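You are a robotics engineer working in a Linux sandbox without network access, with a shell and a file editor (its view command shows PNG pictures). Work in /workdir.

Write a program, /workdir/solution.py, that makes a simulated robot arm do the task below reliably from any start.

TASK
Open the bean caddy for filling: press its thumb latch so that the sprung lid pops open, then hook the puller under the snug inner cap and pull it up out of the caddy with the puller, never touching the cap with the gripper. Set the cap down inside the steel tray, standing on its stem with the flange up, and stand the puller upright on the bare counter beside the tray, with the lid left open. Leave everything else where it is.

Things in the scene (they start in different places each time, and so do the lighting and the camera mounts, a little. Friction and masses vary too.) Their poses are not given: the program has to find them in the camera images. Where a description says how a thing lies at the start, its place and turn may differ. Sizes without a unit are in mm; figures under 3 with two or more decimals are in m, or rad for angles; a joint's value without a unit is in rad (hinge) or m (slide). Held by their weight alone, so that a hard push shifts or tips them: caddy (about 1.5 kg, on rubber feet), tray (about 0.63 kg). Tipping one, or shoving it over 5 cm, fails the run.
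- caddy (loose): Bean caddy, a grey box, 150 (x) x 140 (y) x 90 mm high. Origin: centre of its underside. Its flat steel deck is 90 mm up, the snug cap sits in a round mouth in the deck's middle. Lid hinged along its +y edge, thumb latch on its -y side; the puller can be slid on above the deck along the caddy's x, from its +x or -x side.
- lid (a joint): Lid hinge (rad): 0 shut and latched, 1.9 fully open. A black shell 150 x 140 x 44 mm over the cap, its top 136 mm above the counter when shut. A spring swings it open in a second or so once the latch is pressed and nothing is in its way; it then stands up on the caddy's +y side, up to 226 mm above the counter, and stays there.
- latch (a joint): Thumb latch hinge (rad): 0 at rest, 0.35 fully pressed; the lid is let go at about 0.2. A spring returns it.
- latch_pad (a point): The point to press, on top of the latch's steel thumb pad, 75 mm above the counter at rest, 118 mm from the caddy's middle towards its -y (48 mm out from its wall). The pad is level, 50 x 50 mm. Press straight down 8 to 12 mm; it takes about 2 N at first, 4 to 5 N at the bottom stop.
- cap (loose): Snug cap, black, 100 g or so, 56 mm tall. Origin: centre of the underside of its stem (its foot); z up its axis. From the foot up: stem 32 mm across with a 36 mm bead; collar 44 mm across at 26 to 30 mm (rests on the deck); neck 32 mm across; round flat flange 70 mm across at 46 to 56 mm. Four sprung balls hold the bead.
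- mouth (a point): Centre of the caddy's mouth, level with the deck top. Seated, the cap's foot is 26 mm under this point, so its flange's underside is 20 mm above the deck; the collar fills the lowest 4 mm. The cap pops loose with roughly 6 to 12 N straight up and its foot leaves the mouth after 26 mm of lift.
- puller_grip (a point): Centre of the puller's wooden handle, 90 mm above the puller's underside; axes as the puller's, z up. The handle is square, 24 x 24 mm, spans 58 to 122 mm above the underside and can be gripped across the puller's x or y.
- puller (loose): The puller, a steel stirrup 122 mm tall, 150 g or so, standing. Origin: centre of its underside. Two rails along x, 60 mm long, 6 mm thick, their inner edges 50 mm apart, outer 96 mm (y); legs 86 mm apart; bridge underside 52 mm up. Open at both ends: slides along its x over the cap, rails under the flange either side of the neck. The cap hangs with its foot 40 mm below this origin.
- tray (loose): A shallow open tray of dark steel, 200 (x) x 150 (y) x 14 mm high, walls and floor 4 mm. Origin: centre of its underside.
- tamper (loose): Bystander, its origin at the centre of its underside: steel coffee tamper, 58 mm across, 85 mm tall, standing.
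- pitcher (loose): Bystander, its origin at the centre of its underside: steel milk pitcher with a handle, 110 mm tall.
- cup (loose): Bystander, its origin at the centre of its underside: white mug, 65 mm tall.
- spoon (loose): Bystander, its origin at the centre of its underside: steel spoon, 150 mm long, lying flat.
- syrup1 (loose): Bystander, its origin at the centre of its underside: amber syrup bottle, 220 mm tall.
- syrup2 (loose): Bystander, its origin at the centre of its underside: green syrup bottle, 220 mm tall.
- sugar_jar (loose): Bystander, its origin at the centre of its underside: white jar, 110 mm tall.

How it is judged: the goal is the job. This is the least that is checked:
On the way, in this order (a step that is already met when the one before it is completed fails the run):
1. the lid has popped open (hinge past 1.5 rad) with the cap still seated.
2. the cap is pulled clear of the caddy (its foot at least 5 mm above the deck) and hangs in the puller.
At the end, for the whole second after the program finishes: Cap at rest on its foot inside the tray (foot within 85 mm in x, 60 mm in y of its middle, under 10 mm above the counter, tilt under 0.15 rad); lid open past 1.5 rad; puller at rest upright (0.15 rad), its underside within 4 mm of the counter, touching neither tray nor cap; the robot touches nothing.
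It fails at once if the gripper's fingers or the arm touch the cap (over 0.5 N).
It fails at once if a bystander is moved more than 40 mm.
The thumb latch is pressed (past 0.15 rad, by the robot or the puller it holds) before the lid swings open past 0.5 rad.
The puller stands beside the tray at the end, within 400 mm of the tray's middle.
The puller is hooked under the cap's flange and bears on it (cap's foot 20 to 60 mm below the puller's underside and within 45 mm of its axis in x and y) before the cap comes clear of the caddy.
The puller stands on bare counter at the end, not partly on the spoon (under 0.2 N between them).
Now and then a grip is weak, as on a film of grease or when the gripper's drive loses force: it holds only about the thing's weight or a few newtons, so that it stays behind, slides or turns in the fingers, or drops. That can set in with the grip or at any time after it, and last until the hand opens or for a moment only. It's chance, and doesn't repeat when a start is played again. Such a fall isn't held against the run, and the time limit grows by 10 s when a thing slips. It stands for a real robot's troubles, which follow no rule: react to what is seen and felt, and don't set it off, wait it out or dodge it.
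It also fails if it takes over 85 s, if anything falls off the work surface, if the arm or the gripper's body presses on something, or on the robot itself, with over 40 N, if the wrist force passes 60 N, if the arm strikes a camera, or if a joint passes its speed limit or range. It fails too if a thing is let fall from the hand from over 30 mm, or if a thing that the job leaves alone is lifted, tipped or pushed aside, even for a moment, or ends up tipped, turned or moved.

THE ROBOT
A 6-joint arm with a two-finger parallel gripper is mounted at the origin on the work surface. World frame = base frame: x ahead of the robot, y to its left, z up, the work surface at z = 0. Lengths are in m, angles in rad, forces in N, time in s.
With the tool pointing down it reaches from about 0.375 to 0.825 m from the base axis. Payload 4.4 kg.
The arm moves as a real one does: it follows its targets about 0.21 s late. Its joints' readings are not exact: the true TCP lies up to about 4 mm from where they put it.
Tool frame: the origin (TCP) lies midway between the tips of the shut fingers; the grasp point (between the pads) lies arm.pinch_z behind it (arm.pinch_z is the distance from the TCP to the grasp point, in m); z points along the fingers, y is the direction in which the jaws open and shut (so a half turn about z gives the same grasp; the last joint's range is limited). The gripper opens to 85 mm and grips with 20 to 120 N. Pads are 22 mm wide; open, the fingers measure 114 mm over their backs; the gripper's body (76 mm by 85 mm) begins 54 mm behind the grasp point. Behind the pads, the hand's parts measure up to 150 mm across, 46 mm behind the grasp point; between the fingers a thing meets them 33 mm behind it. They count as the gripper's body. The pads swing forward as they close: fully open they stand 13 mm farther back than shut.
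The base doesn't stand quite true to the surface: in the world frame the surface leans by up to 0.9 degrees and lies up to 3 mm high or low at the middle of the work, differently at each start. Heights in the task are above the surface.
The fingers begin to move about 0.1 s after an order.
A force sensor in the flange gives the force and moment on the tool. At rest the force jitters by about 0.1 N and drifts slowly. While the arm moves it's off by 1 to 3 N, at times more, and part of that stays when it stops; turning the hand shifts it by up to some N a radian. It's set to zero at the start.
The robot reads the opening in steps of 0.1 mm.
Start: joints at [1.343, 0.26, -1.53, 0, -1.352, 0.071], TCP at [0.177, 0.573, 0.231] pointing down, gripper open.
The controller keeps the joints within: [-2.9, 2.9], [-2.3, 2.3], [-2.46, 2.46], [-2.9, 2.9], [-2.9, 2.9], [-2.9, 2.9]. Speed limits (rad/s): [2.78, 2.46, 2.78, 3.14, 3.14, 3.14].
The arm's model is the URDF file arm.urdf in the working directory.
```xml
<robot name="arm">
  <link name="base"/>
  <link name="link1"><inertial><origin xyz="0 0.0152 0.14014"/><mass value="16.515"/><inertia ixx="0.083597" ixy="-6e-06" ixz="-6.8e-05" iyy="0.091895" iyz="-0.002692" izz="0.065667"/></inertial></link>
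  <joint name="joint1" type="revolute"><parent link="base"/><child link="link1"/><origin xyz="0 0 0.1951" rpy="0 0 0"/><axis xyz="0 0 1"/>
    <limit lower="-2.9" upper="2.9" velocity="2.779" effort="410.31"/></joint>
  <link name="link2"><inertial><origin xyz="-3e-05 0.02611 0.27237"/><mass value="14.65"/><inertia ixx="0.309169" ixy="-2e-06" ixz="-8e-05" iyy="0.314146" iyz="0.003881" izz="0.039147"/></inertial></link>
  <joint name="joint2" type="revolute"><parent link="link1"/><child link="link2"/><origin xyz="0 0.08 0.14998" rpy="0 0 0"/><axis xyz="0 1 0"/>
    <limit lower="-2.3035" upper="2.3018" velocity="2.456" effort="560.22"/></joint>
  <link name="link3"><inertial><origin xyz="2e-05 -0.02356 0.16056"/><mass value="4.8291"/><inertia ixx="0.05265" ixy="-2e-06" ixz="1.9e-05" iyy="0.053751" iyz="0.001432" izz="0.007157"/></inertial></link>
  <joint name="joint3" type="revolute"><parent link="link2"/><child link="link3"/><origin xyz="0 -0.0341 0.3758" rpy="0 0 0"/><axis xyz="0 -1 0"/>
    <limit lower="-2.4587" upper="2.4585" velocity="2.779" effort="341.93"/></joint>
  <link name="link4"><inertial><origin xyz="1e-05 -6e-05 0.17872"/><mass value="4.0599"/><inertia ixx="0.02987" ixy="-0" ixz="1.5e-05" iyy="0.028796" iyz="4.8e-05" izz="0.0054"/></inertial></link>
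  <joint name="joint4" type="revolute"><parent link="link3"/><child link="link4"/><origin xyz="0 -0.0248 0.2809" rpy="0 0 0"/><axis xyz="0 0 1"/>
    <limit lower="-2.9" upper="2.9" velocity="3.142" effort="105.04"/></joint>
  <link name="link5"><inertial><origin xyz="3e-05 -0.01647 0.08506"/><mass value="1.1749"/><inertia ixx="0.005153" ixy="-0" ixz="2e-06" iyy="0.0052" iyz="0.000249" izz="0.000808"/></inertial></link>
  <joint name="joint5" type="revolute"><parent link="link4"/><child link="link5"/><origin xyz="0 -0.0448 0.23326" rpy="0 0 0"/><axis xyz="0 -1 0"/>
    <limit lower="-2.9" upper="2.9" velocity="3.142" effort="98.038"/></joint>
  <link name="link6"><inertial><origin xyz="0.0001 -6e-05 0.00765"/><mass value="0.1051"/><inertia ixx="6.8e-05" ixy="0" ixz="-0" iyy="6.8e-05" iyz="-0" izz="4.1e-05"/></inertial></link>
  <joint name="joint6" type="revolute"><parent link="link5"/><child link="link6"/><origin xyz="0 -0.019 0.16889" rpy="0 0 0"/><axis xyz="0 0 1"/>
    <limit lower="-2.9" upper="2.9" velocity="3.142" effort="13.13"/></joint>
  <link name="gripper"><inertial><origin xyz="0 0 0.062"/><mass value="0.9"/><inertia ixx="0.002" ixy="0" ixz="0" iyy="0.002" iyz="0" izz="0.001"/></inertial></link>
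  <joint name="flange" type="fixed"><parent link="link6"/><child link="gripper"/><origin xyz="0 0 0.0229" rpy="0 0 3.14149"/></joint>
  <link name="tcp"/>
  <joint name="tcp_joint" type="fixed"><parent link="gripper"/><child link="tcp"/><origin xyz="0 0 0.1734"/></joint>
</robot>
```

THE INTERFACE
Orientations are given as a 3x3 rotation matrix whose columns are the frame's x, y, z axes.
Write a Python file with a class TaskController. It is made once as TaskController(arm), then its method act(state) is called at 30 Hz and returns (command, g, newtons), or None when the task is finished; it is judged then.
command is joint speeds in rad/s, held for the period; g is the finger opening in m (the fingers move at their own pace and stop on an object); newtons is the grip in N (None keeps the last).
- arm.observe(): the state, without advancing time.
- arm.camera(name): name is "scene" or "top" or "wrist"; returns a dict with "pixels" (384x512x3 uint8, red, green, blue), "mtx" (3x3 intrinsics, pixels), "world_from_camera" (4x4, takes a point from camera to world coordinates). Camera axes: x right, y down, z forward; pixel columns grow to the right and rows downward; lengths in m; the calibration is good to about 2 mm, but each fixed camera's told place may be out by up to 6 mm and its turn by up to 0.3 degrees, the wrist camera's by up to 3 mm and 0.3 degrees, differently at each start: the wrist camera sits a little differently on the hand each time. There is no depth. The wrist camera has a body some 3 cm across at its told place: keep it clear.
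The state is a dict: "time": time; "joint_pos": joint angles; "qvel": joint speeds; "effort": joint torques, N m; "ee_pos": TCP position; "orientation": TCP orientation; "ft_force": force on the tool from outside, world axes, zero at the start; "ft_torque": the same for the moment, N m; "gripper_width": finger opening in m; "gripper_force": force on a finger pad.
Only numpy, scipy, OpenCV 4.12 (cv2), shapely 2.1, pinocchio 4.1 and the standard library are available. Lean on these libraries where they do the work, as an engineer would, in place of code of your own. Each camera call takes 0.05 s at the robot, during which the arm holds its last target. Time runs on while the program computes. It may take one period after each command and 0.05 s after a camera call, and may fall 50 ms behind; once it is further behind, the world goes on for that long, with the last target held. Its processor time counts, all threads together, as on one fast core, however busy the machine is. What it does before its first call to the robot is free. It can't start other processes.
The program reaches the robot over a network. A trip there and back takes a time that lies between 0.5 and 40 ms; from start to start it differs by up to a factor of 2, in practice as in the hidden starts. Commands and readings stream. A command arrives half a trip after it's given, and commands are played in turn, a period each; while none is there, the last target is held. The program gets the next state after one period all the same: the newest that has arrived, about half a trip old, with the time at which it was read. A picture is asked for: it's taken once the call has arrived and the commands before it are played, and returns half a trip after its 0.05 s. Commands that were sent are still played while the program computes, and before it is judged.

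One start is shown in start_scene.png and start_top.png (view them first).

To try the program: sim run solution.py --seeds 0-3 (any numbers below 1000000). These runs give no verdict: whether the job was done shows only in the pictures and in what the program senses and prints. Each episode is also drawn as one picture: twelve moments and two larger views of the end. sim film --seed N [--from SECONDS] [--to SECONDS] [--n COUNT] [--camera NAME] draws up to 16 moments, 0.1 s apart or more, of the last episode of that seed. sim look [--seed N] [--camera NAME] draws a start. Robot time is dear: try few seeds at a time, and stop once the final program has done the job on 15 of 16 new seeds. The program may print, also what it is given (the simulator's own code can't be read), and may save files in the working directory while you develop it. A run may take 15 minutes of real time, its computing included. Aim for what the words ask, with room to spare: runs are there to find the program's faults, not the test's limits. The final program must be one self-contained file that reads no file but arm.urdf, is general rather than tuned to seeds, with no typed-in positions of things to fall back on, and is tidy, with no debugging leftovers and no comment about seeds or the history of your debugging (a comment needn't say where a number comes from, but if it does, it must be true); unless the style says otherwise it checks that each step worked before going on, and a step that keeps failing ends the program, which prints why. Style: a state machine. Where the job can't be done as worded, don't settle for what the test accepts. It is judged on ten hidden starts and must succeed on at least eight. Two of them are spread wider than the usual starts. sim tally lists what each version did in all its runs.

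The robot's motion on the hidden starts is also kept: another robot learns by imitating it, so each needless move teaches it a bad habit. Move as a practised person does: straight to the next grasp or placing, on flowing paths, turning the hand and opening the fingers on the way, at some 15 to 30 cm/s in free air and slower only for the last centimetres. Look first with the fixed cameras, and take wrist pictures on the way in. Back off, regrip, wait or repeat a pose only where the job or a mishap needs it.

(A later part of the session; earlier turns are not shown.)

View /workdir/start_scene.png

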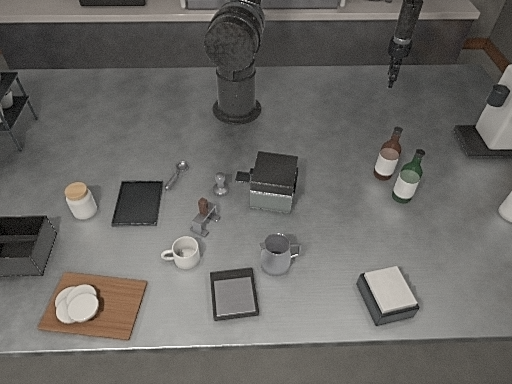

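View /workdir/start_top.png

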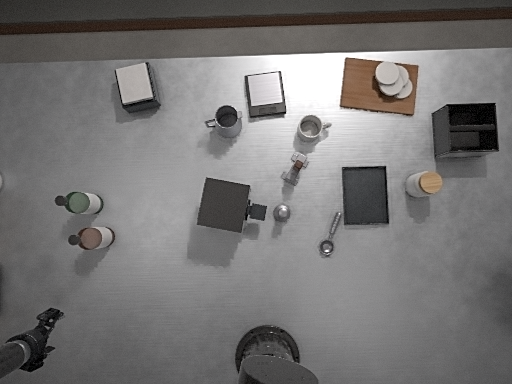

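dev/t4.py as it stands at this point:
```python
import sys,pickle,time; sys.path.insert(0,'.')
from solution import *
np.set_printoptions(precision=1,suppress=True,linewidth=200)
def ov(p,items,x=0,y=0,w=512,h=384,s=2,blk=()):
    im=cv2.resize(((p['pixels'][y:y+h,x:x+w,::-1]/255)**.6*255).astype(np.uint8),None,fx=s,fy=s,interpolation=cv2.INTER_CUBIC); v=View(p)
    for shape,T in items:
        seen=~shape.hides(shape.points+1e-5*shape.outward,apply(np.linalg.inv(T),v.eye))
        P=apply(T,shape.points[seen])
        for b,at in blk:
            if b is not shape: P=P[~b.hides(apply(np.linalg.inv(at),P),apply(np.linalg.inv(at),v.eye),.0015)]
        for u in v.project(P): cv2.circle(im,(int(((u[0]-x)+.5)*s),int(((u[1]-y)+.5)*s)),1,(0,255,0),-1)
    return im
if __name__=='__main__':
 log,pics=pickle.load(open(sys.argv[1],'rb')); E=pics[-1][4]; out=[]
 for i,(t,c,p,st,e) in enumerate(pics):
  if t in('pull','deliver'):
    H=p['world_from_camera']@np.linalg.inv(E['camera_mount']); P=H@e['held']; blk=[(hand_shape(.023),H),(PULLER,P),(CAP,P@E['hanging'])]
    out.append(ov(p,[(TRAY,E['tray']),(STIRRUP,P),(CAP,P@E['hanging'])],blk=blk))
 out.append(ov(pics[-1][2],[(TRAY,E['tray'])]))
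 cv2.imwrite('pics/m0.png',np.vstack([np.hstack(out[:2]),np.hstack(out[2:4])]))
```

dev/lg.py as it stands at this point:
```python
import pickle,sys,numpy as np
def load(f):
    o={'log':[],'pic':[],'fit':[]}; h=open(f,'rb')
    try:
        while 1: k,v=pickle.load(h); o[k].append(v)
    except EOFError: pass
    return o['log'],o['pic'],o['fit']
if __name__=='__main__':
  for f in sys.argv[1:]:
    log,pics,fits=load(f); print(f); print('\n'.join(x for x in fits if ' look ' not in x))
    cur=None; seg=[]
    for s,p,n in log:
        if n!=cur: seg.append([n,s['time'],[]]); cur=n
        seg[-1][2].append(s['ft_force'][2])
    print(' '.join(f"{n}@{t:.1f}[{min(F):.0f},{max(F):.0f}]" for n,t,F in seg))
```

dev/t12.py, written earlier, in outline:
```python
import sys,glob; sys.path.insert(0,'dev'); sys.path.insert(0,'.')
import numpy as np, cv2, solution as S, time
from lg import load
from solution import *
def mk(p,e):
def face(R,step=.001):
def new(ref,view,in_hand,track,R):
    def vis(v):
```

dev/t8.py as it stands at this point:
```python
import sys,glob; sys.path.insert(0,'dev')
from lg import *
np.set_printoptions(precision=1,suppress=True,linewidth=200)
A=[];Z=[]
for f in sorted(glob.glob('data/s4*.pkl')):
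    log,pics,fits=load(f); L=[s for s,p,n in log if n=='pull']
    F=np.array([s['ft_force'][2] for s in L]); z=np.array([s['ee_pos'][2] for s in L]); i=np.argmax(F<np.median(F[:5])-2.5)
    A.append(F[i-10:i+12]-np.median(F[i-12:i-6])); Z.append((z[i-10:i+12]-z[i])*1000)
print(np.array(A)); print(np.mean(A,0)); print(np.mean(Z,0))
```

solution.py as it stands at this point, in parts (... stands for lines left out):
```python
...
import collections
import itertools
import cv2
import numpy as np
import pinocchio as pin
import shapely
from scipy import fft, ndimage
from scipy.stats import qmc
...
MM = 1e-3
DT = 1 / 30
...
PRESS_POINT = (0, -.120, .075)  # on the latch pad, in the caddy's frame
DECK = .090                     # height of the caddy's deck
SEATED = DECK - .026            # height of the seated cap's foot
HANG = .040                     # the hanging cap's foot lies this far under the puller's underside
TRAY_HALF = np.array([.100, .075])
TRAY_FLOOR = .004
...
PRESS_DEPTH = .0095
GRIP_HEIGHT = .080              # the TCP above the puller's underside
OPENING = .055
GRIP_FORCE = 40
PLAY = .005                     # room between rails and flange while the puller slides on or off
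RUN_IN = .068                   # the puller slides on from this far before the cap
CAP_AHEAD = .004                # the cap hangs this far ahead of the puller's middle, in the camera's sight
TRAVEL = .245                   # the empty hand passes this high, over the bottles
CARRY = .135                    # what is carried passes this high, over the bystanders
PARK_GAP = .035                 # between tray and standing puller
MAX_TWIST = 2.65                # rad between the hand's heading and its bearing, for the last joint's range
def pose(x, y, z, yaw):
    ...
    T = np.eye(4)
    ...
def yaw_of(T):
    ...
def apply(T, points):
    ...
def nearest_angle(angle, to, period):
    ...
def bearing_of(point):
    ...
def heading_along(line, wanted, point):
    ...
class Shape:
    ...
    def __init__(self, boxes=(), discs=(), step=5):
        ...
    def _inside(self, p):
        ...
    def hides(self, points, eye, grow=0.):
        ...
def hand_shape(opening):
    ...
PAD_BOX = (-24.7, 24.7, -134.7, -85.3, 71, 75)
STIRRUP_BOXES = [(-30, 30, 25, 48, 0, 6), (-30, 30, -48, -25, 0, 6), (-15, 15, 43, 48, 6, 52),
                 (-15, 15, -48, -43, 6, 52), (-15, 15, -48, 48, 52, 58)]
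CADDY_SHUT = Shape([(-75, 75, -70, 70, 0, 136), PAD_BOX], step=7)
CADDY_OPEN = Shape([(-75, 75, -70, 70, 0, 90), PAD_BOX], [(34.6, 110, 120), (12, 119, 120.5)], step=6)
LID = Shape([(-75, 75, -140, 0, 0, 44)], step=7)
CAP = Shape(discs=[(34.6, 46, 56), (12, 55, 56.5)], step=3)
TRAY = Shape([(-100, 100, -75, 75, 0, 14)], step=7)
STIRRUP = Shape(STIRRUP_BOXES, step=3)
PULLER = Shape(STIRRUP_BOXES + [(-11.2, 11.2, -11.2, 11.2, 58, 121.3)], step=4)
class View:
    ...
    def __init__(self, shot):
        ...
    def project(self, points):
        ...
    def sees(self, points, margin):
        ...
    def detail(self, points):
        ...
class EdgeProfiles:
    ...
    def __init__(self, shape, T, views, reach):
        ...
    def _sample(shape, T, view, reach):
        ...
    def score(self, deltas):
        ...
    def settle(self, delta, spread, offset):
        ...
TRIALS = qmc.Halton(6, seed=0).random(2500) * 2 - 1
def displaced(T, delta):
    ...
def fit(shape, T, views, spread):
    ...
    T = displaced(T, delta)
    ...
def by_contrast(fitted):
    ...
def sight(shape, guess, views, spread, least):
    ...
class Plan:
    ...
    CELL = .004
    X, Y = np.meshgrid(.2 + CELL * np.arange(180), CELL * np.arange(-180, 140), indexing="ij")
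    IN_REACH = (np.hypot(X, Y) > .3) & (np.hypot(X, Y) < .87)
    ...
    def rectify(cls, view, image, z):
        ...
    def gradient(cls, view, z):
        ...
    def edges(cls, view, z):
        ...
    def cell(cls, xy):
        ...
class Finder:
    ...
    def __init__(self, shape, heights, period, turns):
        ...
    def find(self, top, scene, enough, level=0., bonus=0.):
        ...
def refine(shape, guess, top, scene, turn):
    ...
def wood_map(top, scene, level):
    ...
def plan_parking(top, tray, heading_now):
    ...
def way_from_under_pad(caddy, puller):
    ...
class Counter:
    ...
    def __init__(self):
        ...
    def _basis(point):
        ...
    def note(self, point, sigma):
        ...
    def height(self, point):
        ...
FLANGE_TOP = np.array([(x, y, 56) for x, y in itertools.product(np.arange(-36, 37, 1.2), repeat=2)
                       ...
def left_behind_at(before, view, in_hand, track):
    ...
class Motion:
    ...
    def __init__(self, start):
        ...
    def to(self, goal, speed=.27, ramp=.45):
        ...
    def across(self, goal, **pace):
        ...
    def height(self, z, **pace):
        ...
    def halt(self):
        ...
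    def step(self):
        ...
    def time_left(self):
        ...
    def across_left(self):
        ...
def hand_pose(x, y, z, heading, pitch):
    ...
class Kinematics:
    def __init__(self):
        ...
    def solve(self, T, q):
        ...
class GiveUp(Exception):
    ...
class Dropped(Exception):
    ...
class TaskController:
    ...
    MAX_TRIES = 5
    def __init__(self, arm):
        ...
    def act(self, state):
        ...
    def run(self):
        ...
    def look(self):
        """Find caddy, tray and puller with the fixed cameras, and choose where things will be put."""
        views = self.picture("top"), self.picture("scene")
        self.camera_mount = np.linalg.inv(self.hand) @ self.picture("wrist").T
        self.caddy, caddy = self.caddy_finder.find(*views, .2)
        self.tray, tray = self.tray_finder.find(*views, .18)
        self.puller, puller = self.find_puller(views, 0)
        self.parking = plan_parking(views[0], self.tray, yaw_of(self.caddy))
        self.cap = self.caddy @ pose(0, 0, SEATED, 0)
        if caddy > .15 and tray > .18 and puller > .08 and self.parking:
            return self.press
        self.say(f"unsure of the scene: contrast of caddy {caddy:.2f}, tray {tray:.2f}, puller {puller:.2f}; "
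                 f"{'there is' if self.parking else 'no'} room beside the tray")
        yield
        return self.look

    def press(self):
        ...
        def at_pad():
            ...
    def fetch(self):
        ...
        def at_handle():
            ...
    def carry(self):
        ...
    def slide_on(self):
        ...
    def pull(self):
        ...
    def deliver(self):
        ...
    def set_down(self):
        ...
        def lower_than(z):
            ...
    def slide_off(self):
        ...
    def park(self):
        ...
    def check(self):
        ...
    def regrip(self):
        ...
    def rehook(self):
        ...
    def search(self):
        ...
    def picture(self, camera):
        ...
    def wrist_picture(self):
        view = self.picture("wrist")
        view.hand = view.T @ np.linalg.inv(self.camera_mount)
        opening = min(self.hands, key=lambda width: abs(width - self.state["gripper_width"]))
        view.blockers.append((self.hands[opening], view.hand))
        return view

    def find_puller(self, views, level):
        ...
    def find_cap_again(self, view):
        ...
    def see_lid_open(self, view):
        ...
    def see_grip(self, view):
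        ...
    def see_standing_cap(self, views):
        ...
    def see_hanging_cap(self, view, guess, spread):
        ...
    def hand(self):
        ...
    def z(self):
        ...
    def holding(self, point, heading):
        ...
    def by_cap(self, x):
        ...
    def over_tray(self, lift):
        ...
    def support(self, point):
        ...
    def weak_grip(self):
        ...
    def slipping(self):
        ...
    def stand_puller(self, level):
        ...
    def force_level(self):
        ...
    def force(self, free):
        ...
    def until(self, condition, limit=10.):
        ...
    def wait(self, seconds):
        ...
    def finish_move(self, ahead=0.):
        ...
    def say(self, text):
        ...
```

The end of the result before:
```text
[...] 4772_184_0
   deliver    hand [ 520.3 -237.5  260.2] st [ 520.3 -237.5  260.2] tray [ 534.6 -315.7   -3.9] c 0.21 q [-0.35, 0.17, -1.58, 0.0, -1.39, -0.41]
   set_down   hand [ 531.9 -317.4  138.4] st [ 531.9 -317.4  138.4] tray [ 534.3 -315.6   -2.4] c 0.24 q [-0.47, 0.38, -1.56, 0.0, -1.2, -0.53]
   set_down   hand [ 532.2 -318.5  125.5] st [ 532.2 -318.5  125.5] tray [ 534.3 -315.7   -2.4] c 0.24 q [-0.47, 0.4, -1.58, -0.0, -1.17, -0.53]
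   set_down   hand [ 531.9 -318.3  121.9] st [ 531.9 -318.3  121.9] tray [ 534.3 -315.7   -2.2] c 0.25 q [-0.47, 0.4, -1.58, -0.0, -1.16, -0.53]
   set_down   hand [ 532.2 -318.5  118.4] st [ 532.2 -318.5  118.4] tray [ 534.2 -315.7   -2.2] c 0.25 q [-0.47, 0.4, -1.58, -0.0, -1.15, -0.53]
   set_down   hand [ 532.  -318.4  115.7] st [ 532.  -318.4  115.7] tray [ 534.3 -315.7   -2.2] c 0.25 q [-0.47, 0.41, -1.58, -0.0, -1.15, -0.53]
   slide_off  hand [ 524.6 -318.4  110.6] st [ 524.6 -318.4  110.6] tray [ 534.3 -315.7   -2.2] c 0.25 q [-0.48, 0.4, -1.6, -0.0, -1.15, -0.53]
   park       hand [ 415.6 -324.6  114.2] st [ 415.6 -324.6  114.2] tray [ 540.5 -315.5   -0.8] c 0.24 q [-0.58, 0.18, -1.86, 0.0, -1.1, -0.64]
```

```bash
cd /workdir && cat > dev/t18.py <<'E'
import sys,glob; sys.path.insert(0,'dev')
from t4 import *; from lg import load
rows=[]
for f in ('4772_184_0','4434_244_0','4533_318_2'):
    log,pics,fits=load(f'data/s{f}.pkl'); P=[p for p in pics if p[0] in('set_down','slide_off')][:6]; e=P[1][4]; row=[]
    for t,c,p,st,_ in P:
        row.append(cv2.resize(np.clip(p['pixels'][120:250,160:290,::-1]*1.6,0,255).astype(np.uint8),None,fx=2.5,fy=2.5,interpolation=cv2.INTER_CUBIC))
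    rows.append(np.hstack(row+[row[0]*0]*(6-len(row))))
cv2.imwrite('pics/m0.png',np.vstack(rows))
for f in ('4772_184_0','4434_244_0'):
    log,pics,fits=load(f'data/s{f}.pkl')
    for s,p,n in log:
        if n in('set_down',) or n=='slide_off' and s['time']<18.7: print(f"{n} {s['time']:.2f} {p[2]*1000:.1f} {s['ee_pos'][2]*1000:.1f} Fz {s['ft_force'][2]:.1f} gf {s['gripper_force']:.1f}")
E
python3 dev/t18.py | awk 'NR%2'
```

View /workdir/pics/m0.png

```text
set_down 16.29 133.4 157.6 Fz -3.4 gf 44.8
set_down 16.36 132.3 148.0 Fz -4.2 gf 44.8
set_down 16.43 131.1 140.9 Fz -4.3 gf 44.8
set_down 16.54 129.9 134.9 Fz -3.5 gf 44.8
set_down 16.61 128.7 134.0 Fz -3.2 gf 44.8
set_down 16.68 127.6 133.6 Fz -3.1 gf 44.8
set_down 16.74 126.4 133.1 Fz -2.9 gf 44.8
set_down 16.81 125.2 132.4 Fz -2.8 gf 44.8
set_down 16.88 124.0 131.0 Fz -3.1 gf 44.8
set_down 16.94 122.8 129.2 Fz -2.0 gf 44.8
set_down 17.01 121.6 127.3 Fz -1.3 gf 44.8
set_down 17.07 120.4 125.5 Fz -2.7 gf 44.8
set_down 17.20 119.2 122.8 Fz -2.2 gf 44.8
set_down 17.27 118.0 121.9 Fz -2.0 gf 44.8
set_down 17.38 116.9 120.7 Fz -2.1 gf 44.8
set_down 17.45 115.7 120.1 Fz -2.1 gf 44.8
set_down 17.52 114.5 119.3 Fz -2.0 gf 44.8
set_down 17.58 113.3 118.4 Fz -2.1 gf 44.8
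set_down 17.70 112.1 116.3 Fz -2.0 gf 44.8
slide_off 17.82 111.9 114.3 Fz -2.1 gf 44.8
slide_off 17.88 113.5 113.5 Fz -2.0 gf 44.8
slide_off 17.95 114.7 112.9 Fz -2.0 gf 44.8
slide_off 18.02 114.8 112.6 Fz -1.3 gf 44.8
slide_off 18.08 114.8 112.0 Fz -1.3 gf 44.8
slide_off 18.15 114.8 110.9 Fz -2.3 gf 44.8
slide_off 18.22 114.8 110.3 Fz -2.0 gf 44.8
slide_off 18.28 114.8 110.6 Fz -2.9 gf 44.8
slide_off 18.41 114.8 113.4 Fz -3.4 gf 44.8
slide_off 18.48 114.8 115.2 Fz -1.8 gf 44.8
slide_off 18.54 114.8 116.3 Fz -1.9 gf 44.8
slide_off 18.61 114.8 116.4 Fz -1.6 gf 44.8
slide_off 18.68 114.8 115.6 Fz -1.8 gf 44.8
set_down 16.70 130.1 150.1 Fz -1.6 gf 41.4
set_down 16.77 128.9 141.8 Fz -3.2 gf 41.4
set_down 16.83 127.7 136.1 Fz -3.2 gf 41.4
set_down 16.95 126.5 131.7 Fz -2.6 gf 41.4
set_down 17.02 125.3 131.1 Fz -2.1 gf 41.4
set_down 17.08 124.2 130.7 Fz -2.2 gf 41.4
set_down 17.15 123.0 130.0 Fz -1.9 gf 41.4
set_down 17.22 121.8 128.9 Fz -2.8 gf 41.4
set_down 17.28 120.6 127.2 Fz -2.7 gf 41.4
set_down 17.35 119.4 125.3 Fz -2.7 gf 41.4
set_down 17.42 118.2 123.4 Fz -0.8 gf 41.4
set_down 17.54 117.0 120.6 Fz -1.3 gf 41.4
set_down 17.61 115.8 119.5 Fz -0.8 gf 41.4
set_down 17.68 114.6 118.8 Fz -1.2 gf 41.4
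set_down 17.79 113.4 117.5 Fz -0.7 gf 41.4
set_down 17.86 112.3 116.8 Fz -1.5 gf 41.4
set_down 17.93 111.1 115.9 Fz -1.4 gf 41.4
slide_off 17.99 110.1 114.9 Fz -1.0 gf 41.4
slide_off 18.11 111.1 112.8 Fz -1.0 gf 41.4
slide_off 18.18 112.6 111.7 Fz -1.0 gf 41.4
slide_off 18.24 112.6 111.1 Fz -1.5 gf 41.4
slide_off 18.31 112.6 110.8 Fz -0.8 gf 41.4
slide_off 18.38 112.6 110.0 Fz -1.2 gf 41.4
slide_off 18.44 112.6 108.8 Fz -1.9 gf 41.4
slide_off 18.51 112.6 108.0 Fz -0.9 gf 41.4
slide_off 18.63 112.6 109.6 Fz -1.0 gf 41.4
```

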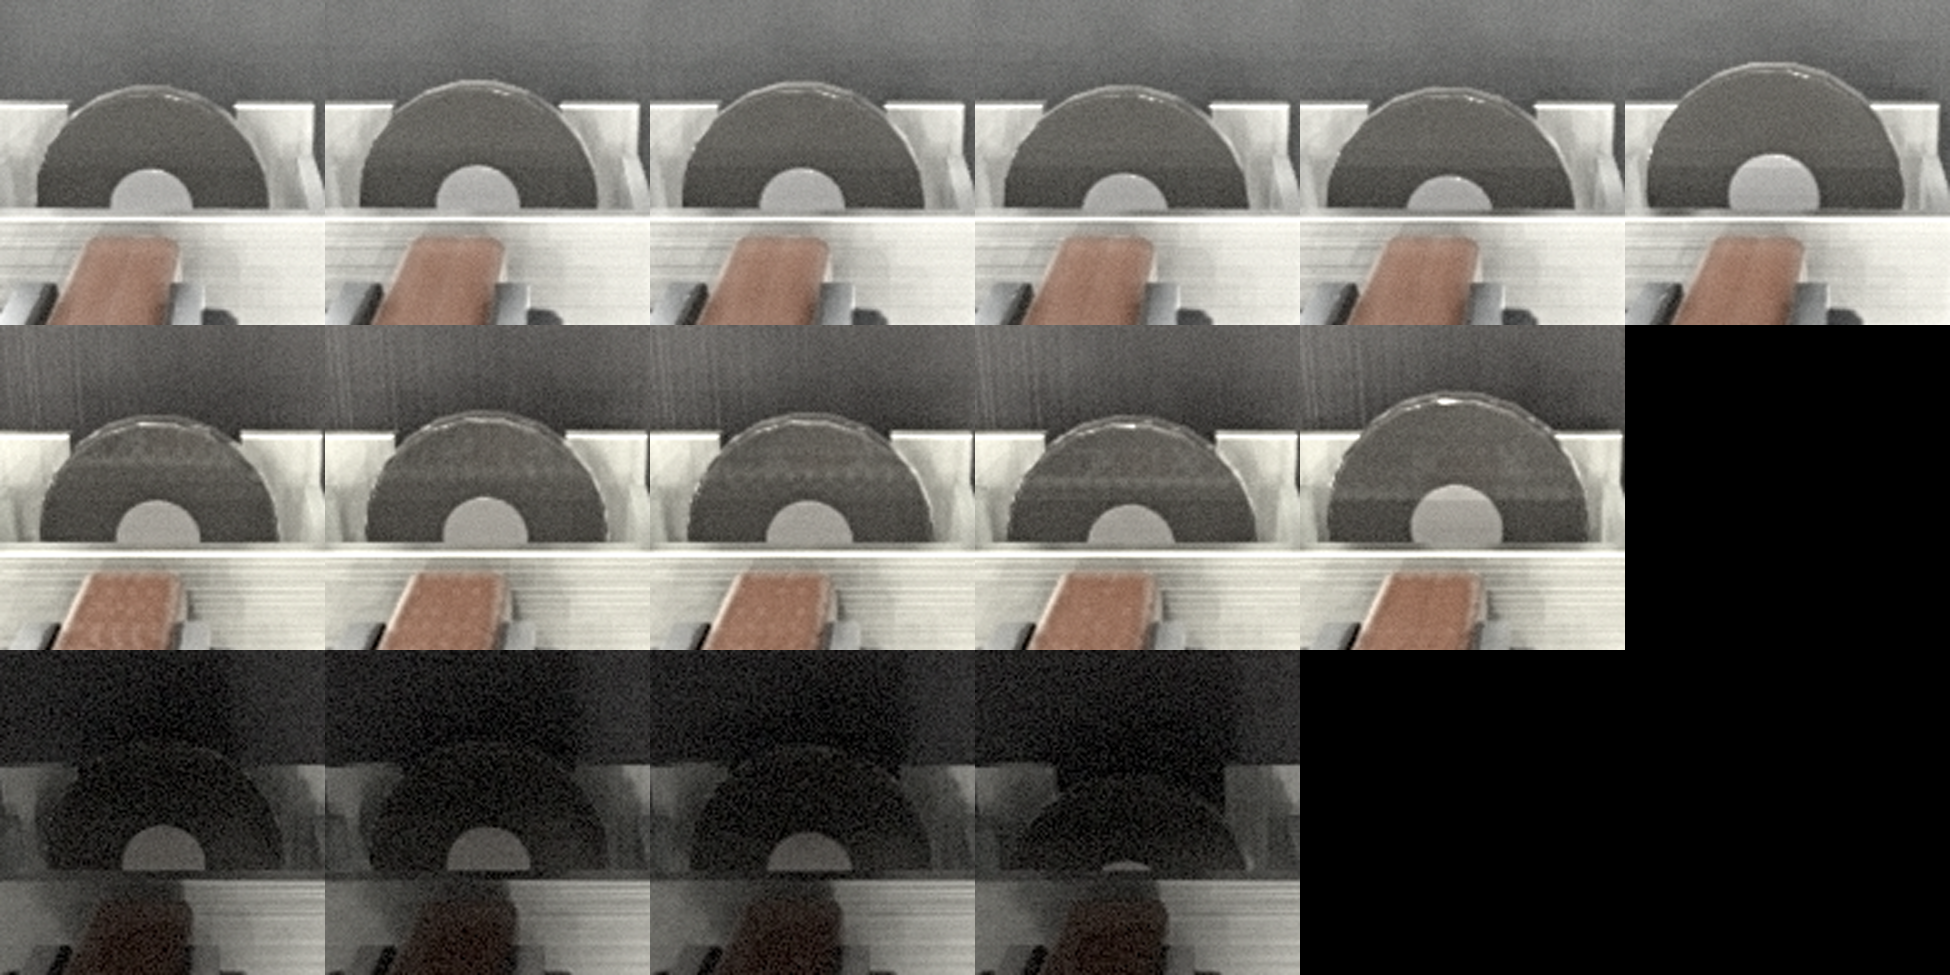

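```bash
cd /workdir && cat > dev/t19.py <<'E'
import sys; sys.path.insert(0,'dev')
from t12 import *
from scipy.optimize import least_squares
import matplotlib; matplotlib.use('Agg'); import matplotlib.pyplot as plt
np.set_printoptions(precision=1,suppress=True,linewidth=170)
def band(v): g=cv2.log(v.grey); return cv2.GaussianBlur(g,(0,0),1)-cv2.GaussianBlur(g,(0,0),3)
def like(ref,v,in_hand,dz):
    h=v.hand@in_hand; F=FLANGE_TOP[np.hypot(*FLANGE_TOP[:,:2].T)<.0365]; F=F[v.sees(apply(h,F),.004)]
    sm=lambda im,vv,p: cv2.remap(im,vv.project(p).astype(np.float32),None,cv2.INTER_LINEAR)
    a=sm(band(ref),ref,apply(ref.hand@in_hand,F)[None]); a-=a.mean(); B=band(v)
    ray=v.eye-apply(h,(0,0,.056)); ray/=ray[2]
    best=[]
    for z in np.arange(-.002,.016,.0005):
        D=np.array([(x,y,0) for x in np.arange(-.007,.004,.0004) for y in np.arange(-.002,.0021,.0004)])@h[:3,:3].T+z*ray
        D=np.array([(x,y,0) for x in np.arange(-.003,.0031,.0004) for y in np.arange(-.003,.0031,.0004)])+(0,0,z)
        b=sm(B,v,apply(h,F)[None]+D[:,None]); c=(b*a).mean(1)/b.std(1)/a.std(); best.append((c.max(),*(h[:3,:3].T@D[c.argmax()])))
    return np.array(max(best))
fig,ax=plt.subplots(5,5,figsize=(20,14)); ax=iter(ax.flat)
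for f in sorted(glob.glob('data/s4*.pkl')):
    log,pics,fits=load(f); P=[p for p in pics if p[0]=='set_down']
    if len(P)<2 or 'camera_mount' not in P[1][4]: continue
    e=P[1][4]; in_hand=e['held']@e['hanging']; ref=mk(P[0][2],e); t0=P[0][3]['time']; A=next(ax); A.set_title(f[6:])
    off=in_hand[2,3]+.004
    sp=(.003,.003,.012,0,0,0)
    r0=fit(CAP,ref.hand@in_hand,[ref],sp)[0]; ih=np.linalg.inv(ref.hand)@r0; out=[]
    tr=[]
    for _,c,p,st,e2 in P[:5]:
        if _=='set_down' and p is not P[0][2] and not np.allclose(e2['hanging'],e['hanging']): break
        v=mk(p,e); v.blockers.append((CAP,v.hand@in_hand)); tr.append(fit(TRAY,e['tray'],[v],(.006,.006,.008,0,0,.02))[0][2,3]*1000); v.blockers.pop()
        t1=st['time']
        if p is P[0][2]: continue
        X,k=fit(CAP,v.hand@ih@pose(0,0,.003,0),[v],sp); d=apply(np.linalg.inv(v.hand@ih),X[:3,3])*1000
        L=like(ref,v,in_hand,0); z=(v.hand[2,3]-off)*1000
        out.append(f"z{z:5.1f} e{d} l{L[1:]*1000}")
        A.plot(z+d[2],.5,'r|',ms=20); A.plot(z+L[3]*1000,1,'g|',ms=20); A.plot(z,0,'k^')
    Lg=[s for s,_,_ in log if t0<=s['time']<=t1+.3]; Fz=np.array([s['ft_force'][2] for s in Lg])
    A.plot([(s['ee_pos'][2]-off)*1000 for s in Lg],Fz-Fz[:5].mean(),'.-'); A.axvline(np.median(tr),c='m'); A.set_ylim(-1.5,3)
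    print(f[6:-4].ljust(11),'tray %.1f'%np.median(tr),' | '.join(out))
plt.tight_layout(); plt.savefig('pics/m0.png',dpi=90)
E
python3 dev/t19.py
```

```text
Traceback (most recent call last):
  File "/workdir/dev/t19.py", line 4, in <module>
    import matplotlib; matplotlib.use('Agg'); import matplotlib.pyplot as plt
    ^^^^^^^^^^^^^^^^^
ModuleNotFoundError: No module named 'matplotlib'
```

```bash
cd /workdir && python3 - <<'E'
s=open('dev/t19.py').read()
s=s.replace("import matplotlib; matplotlib.use('Agg'); import matplotlib.pyplot as plt","""
class Ax:
    C={'r':(0,0,255),'g':(0,160,0),'k':(0,0,0),'.':(255,100,0)}
    def __init__(s): s.im=np.full((220,400,3),255,np.uint8); [cv2.line(s.im,s.p(x,-1.5),s.p(x,3),(225,225,225) if x else (150,150,150)) for x in range(-20,16,5)]; cv2.line(s.im,s.p(-25,0),s.p(15,0),(200,200,200)); cv2.rectangle(s.im,(0,0),(399,219),(0,0,0))
    def p(s,x,y): return int(240+x*10),int(150-y*45)
    def set_title(s,t): cv2.putText(s.im,t,(5,15),0,.5,(0,0,0))
    def plot(s,x,y,k,ms=0):
        if np.ndim(x): cv2.polylines(s.im,[np.array([s.p(*q) for q in zip(x,y)])],False,s.C['.'])
        else: cv2.line(s.im,s.p(x,y-.2),s.p(x,y+.2),s.C[k[0]],2)
    def axvline(s,x,c): cv2.line(s.im,s.p(x,-1.5),s.p(x,3),(255,0,255))
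    def set_ylim(s,*a): pass
""")
s=s.replace("fig,ax=plt.subplots(5,5,figsize=(20,14)); ax=iter(ax.flat)","AX=[Ax() for _ in range(24)]; ax=iter(AX)")
s=s.replace("plt.tight_layout(); plt.savefig('pics/m0.png',dpi=90)","cv2.imwrite('pics/m0.png',np.vstack([np.hstack([a.im for a in AX[i:i+4]]) for i in range(0,24,4)]))")
open('dev/t19.py','w').write(s)
E
python3 dev/t19.py
```

View /workdir/pics/m0.png

```text
4186_15_1   tray 2.0 z -1.6 e[0.1 0.  0.6] l[-0.2  0.2 -1. ] | z -5.3 e[ 0.1 -0.   0.1] l[-0.2  0.2 -1. ] | z -9.2 e[-0.2 -0.8  4.9] l[-1.  -0.3  1. ] | z-11.4 e[ 0.1 -1.   7.5] l[-0.9 -0.7  3. ]
4186_15_2   tray 1.9 z -1.9 e[0.  0.  0.2] l[ 0.2 -0.2  1. ] | z -5.5 e[-0.  0. -0.] l[-0.2  0.2 -1. ] | z -9.5 e[-0.3 -0.7  4.7] l[-1.  -0.3  1.5] | z-11.7 e[-0.4 -0.6  5.6] l[-1.4 -0.4  1.5]
4344_155_0  tray -8.5 z -5.1 e[ 0.2 -0.1  0.6] l[-0.2  0.2 -0.5]
4355_54_0   tray -2.1 z -0.6 e[-0.2  0.  -0.1] l[ 0.2 -0.2  1. ] | z -4.3 e[-0.1 -0.3  2.4] l[-0.3 -0.6  3. ]
4378_413_0  tray 0.8 z  1.7 e[-0.1  0.1  1.4] l[-0.2  0.2  1. ] | z -0.9 e[-0.5  0.6  3.3] l[-0.6  0.6  3. ]
4407_218_2  tray -13.4 z-10.1 e[ 0.1 -0.   0.9] l[ 0.2 -0.2  1. ] | z-13.9 e[-0.  -0.5  2.9] l[ 0.3 -0.6  3. ] | z-17.8 e[-0.2 -0.4  6.6] l[-0.2 -0.2  5.5] | z-15.8 e[ 0.4 -3.1  3.1] l[ 0.3 -3.   1. ]
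4424_160_1  tray -7.6 z -0.7 e[-0.9 -0.2 -3.3] l[-0.2  0.2 -0.5] | z -4.3 e[-1.3  1.  -0.6] l[-1.  1. -2.] | z -6.7 e[-1.7  0.5  0.4] l[-0.3 -0.2  6.5]
4434_244_0  tray -1.9 z -0.6 e[ 1.7 -0.9  2.4] l[ 1.6 -1.1  2. ] | z -4.2 e[ 1.7 -0.8  5.3] l[ 1.5 -1.1  5. ] | z -8.1 e[ 1.5 -0.4  8.6] l[ 1.6 -0.7  9. ]
4441_108_0  tray 1.5 z  1.8 e[ 0.1 -0.4  2.1] l[ 0.2 -0.2  2. ] | z -1.9 e[-0.1  0.3  3.8] l[-0.2  0.2  2. ]
4458_268_1  tray -5.1 z -2.0 e[ 0.2 -0.1  0.9] l[-0.1  0.3 -1.5] | z -5.6 e[-0.7 -0.2  1.4] l[ 0.1 -0.2  2.5]
4482_332_0  tray -0.7 z -2.0 e[-0.3 -0.8  2.3] l[-0.1 -0.6  3. ]
4482_50_1   tray -2.3 z  0.2 e[-0.1 -0.1 -0.2] l[-0.2  0.1 -1. ] | z -3.3 e[-0.4  0.4  1.8] l[-0.4  0.5  1. ]
4530_323_0  tray -2.0 z -0.3 e[ 0.3 -0.1 -0.1] l[-0.2  0.1 -1. ] | z -3.9 e[ 0.1 -0.4  3.3] l[ 1.2 -0.7  9.5]
4533_318_2  tray -2.8 z -1.6 e[-0.2  0.   0.3] l[-0.2  0.2 -0. ] | z -5.1 e[-0.8  0.9  3.5] l[-0.5  0.9  4.5]
4534_87_0   tray -5.8 z -2.5 e[2.  1.  6.5] l[-0.2  0.1 -1. ] | z -6.1 e[2.  0.8 5.8] l[ 0.3 -0.5  0.5] | z -9.6 e[-0.4 -0.5  3.8] l[-0.2  0.1  3. ]
4643_230_0  tray -6.2 z -2.3 e[ 0.   0.1 -0.3] l[ 0.2 -0.2  0.5] | z -5.8 e[ 0.2 -0.5  2.8] l[-0.3 -0.6  2.5]
4643_230_1  tray -6.2 z -1.7 e[0.2 0.1 1.4] l[ 0.2 -0.2  0.5] | z -5.3 e[ 0.  -0.4  2.3] l[-1.  -0.5 -1.5]
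4688_358_1  tray -4.8 z -0.7 e[ 0.  -0.   0.5] l[-0.2  0.2 -1. ] | z -4.4 e[-0.5 -0.1 -0.5] l[-0.6  0.1 -0. ]
4755_178_0  tray -4.4 z -3.3 e[ 0.1 -0.8  1.3] l[ 0.4 -1.1  2.5] | z -6.9 e[ 0.3 -0.7  4.9] l[ 0.3 -1.1  5. ]
4772_184_0  tray -2.2 z -3.6 e[ 2.2 -0.9  3.6] l[ 2.5 -1.2  5. ] | z -7.2 e[ 2.5 -1.1  7.2] l[ 2.5 -1.2  7.5] | z-10.8 e[ 2.1 -0.9 10.9] l[ 2.4 -1.2 12.5] | z-13.4 e[ 2.2 -1.  13.2] l[ 2.4 -1.2 14. ]
4799_90_1   tray -6.3 z -3.6 e[ 0.1 -0.1  0.2] l[ 0.2 -0.2  1. ] | z -7.2 e[-0.  -0.9  2.5] l[ 0. -1.  3.] | z-10.8 e[-0.7 -0.5  5.1] l[-0.7 -0.6  3.5]
4807_84_1   tray -3.8 z  2.3 e[ 0.3 -0.1  0.6] l[0.2 0.2 0. ] | z -1.5 e[-0.7  0.8  1.9] l[-0.9  0.8  1. ]
```

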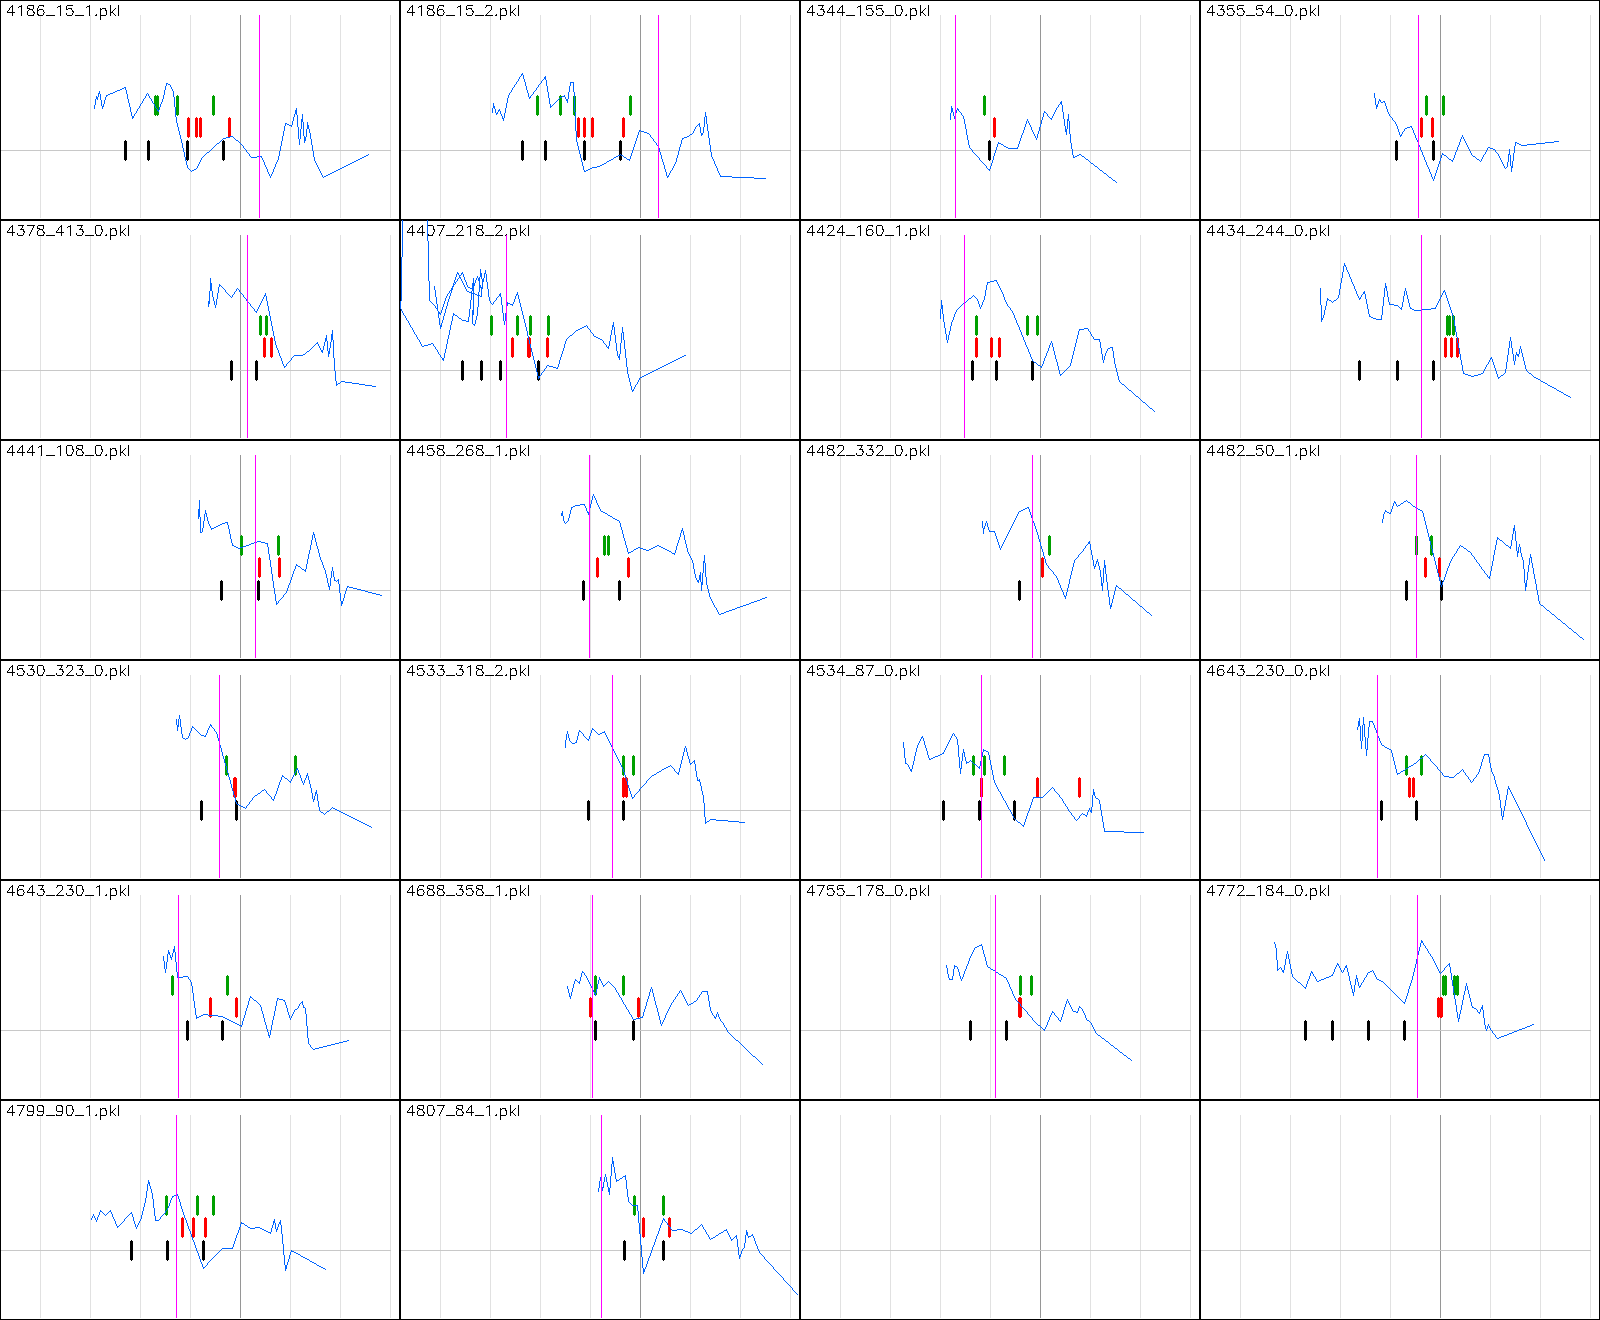

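```bash
cd /workdir && cat > dev/t20.py <<'E'
import sys; sys.path.insert(0,'dev')
from t12 import *
np.set_printoptions(precision=1,suppress=True,linewidth=200)
GT={'4186_15':-6,'4344_155':-7,'4355_54':-2,'4378_413':3,'4407_218':-11,'4424_160':-2.5,'4434_244':1.5,'4441_108':3,'4458_268':-1.5,'4482_332':0,'4482_50':-1,'4530_323':-1.5,'4533_318':-2,'4534_87':-4,'4643_230':-4.5,'4688_358':-2,'4755_178':-2.5,'4772_184':1,'4799_90':-5,'4807_84':-.5}
def walls(a,b,w): return Shape([(-a,a,-b,b,0,4),(-a,-a+w,-b,b,4,14),(a-w,a,-b,b,4,14),(-a+w,a-w,-b,-b+w,4,14),(-a+w,a-w,b-w,b,4,14)],step=5)
M={'box':TRAY,'box.6':Shape([(-99.4,99.4,-74.4,74.4,0,14)],step=5),'walls':walls(100,75,4),'walls.5':walls(99.5,74.5,3)}
R={k:[] for k in M}; D={k:[] for k in M}; C={k:[] for k in M}
for f in sorted(glob.glob('data/s4*.pkl')):
    log,pics,fits=load(f); P=[p for p in pics if p[0]=='set_down']
    if len(P)<2 or 'camera_mount' not in P[1][4]: continue
    e=P[1][4]; in_hand=e['held']@e['hanging']; g=GT[f[6:-6]]
    v=mk(P[0][2],e); v.blockers.append((CAP,v.hand@in_hand))
    d=[p for p in pics if p[0]=='deliver'][0]; u=mk(d[2],e); u.blockers.append((CAP,u.hand@in_hand))
    for k,m in M.items():
        X,c=fit(m,e['tray'],[v],(.008,.008,.008,0,0,.02)); R[k].append(X[2,3]*1000-g); C[k].append(c*100)
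        X,c=fit(m,e['tray'],[u,v],(.008,.008,.008,0,0,.02)); D[k].append(X[2,3]*1000-g)
for k in M: print(k.ljust(8),np.array(R[k]),'%.1f %.1f'%(np.mean(R[k]),np.std(R[k]))); print(' both   ',np.array(D[k]),'%.1f %.1f'%(np.mean(D[k]),np.std(D[k]))); print('   c    ',np.array(C[k]).astype(int))
E
python3 dev/t20.py
```

```text
box      [ 5.5  6.  -1.6 -0.1 -2.2 -2.5 -0.3 -3.6 -1.7 -3.4 -0.7 -1.3 -0.5 -0.8  0.9 -1.9 -1.7 -3.  -1.9 -3.4 -1.3 -1.7] -1.0 2.4
 both    [-1.5 -1.4 -1.1 -6.7 -2.1 -2.4 -0.7 -4.  -7.2 -3.2 -5.9 -1.4 -1.1 -0.9 -2.5 -1.4 -1.2 -2.  -1.7 -3.9 -1.6 -2.5] -2.6 1.8
   c     [18 19 26 14 20 22 25 25 18 15 22 18 17 22 23 22 22 22 24 23 16 20]
box.6    [10.9  8.1  0.4  1.7 -0.7 -0.6  1.3 -1.5 -6.2 -1.3  0.9  0.4  1.1  0.9 -1.3  0.3  0.2 -1.   0.1 -1.2  0.8 -3.1] 0.5 3.3
 both    [ 0.3  0.5  0.8  1.8 -0.6 -0.8 -3.9 -2.1 -5.7 -1.3 -4.2  0.6  0.4  0.9 -1.3  0.4  0.4 -0.2  0.3 -2.2  0.5  1.2] -0.6 1.9
   c     [21 19 26 16 20 22 25 24 20 15 22 17 18 22 21 22 22 23 24 23 16 21]
walls    [ 8.1  8.3  5.7  1.9  4.1  4.7  5.3  3.6  5.9  3.7  4.7  9.6  9.9  9.9 10.8 -1.6  5.6 11.   5.   4.5  6.2 10. ] 6.2 3.1
 both    [ 9.2  9.2  5.6  2.2  4.7  3.5 11.2  3.5  5.8  8.7  4.5  4.9  9.9  7.4  6.2  5.3  5.3 10.5 10.2  2.8  5.8 11. ] 6.7 2.8
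   c     [ 8  6 14 12 12 12 12 12 12 10 10 13 12 14 14  8  9 13 10 10  9 14]
walls.5  [ 7.6  7.8  8.1  1.5  3.   4.3  4.7  4.7  7.7  3.2  3.8  4.7  8.9  8.7  4.4  6.1  5.8  9.6  5.5 -1.7  5.8  9.6] 5.6 2.7
 both    [6.  9.  5.8 1.5 3.5 5.1 9.5 7.  8.2 7.2 3.6 9.2 8.9 8.8 3.7 5.  7.  8.8 8.  3.2 5.9 9.3] 6.6 2.3
   c     [ 9  9 12 11 11  9 14 13 13 11 13 12 12 12 12 11 10 12 11 12 11 10]
```

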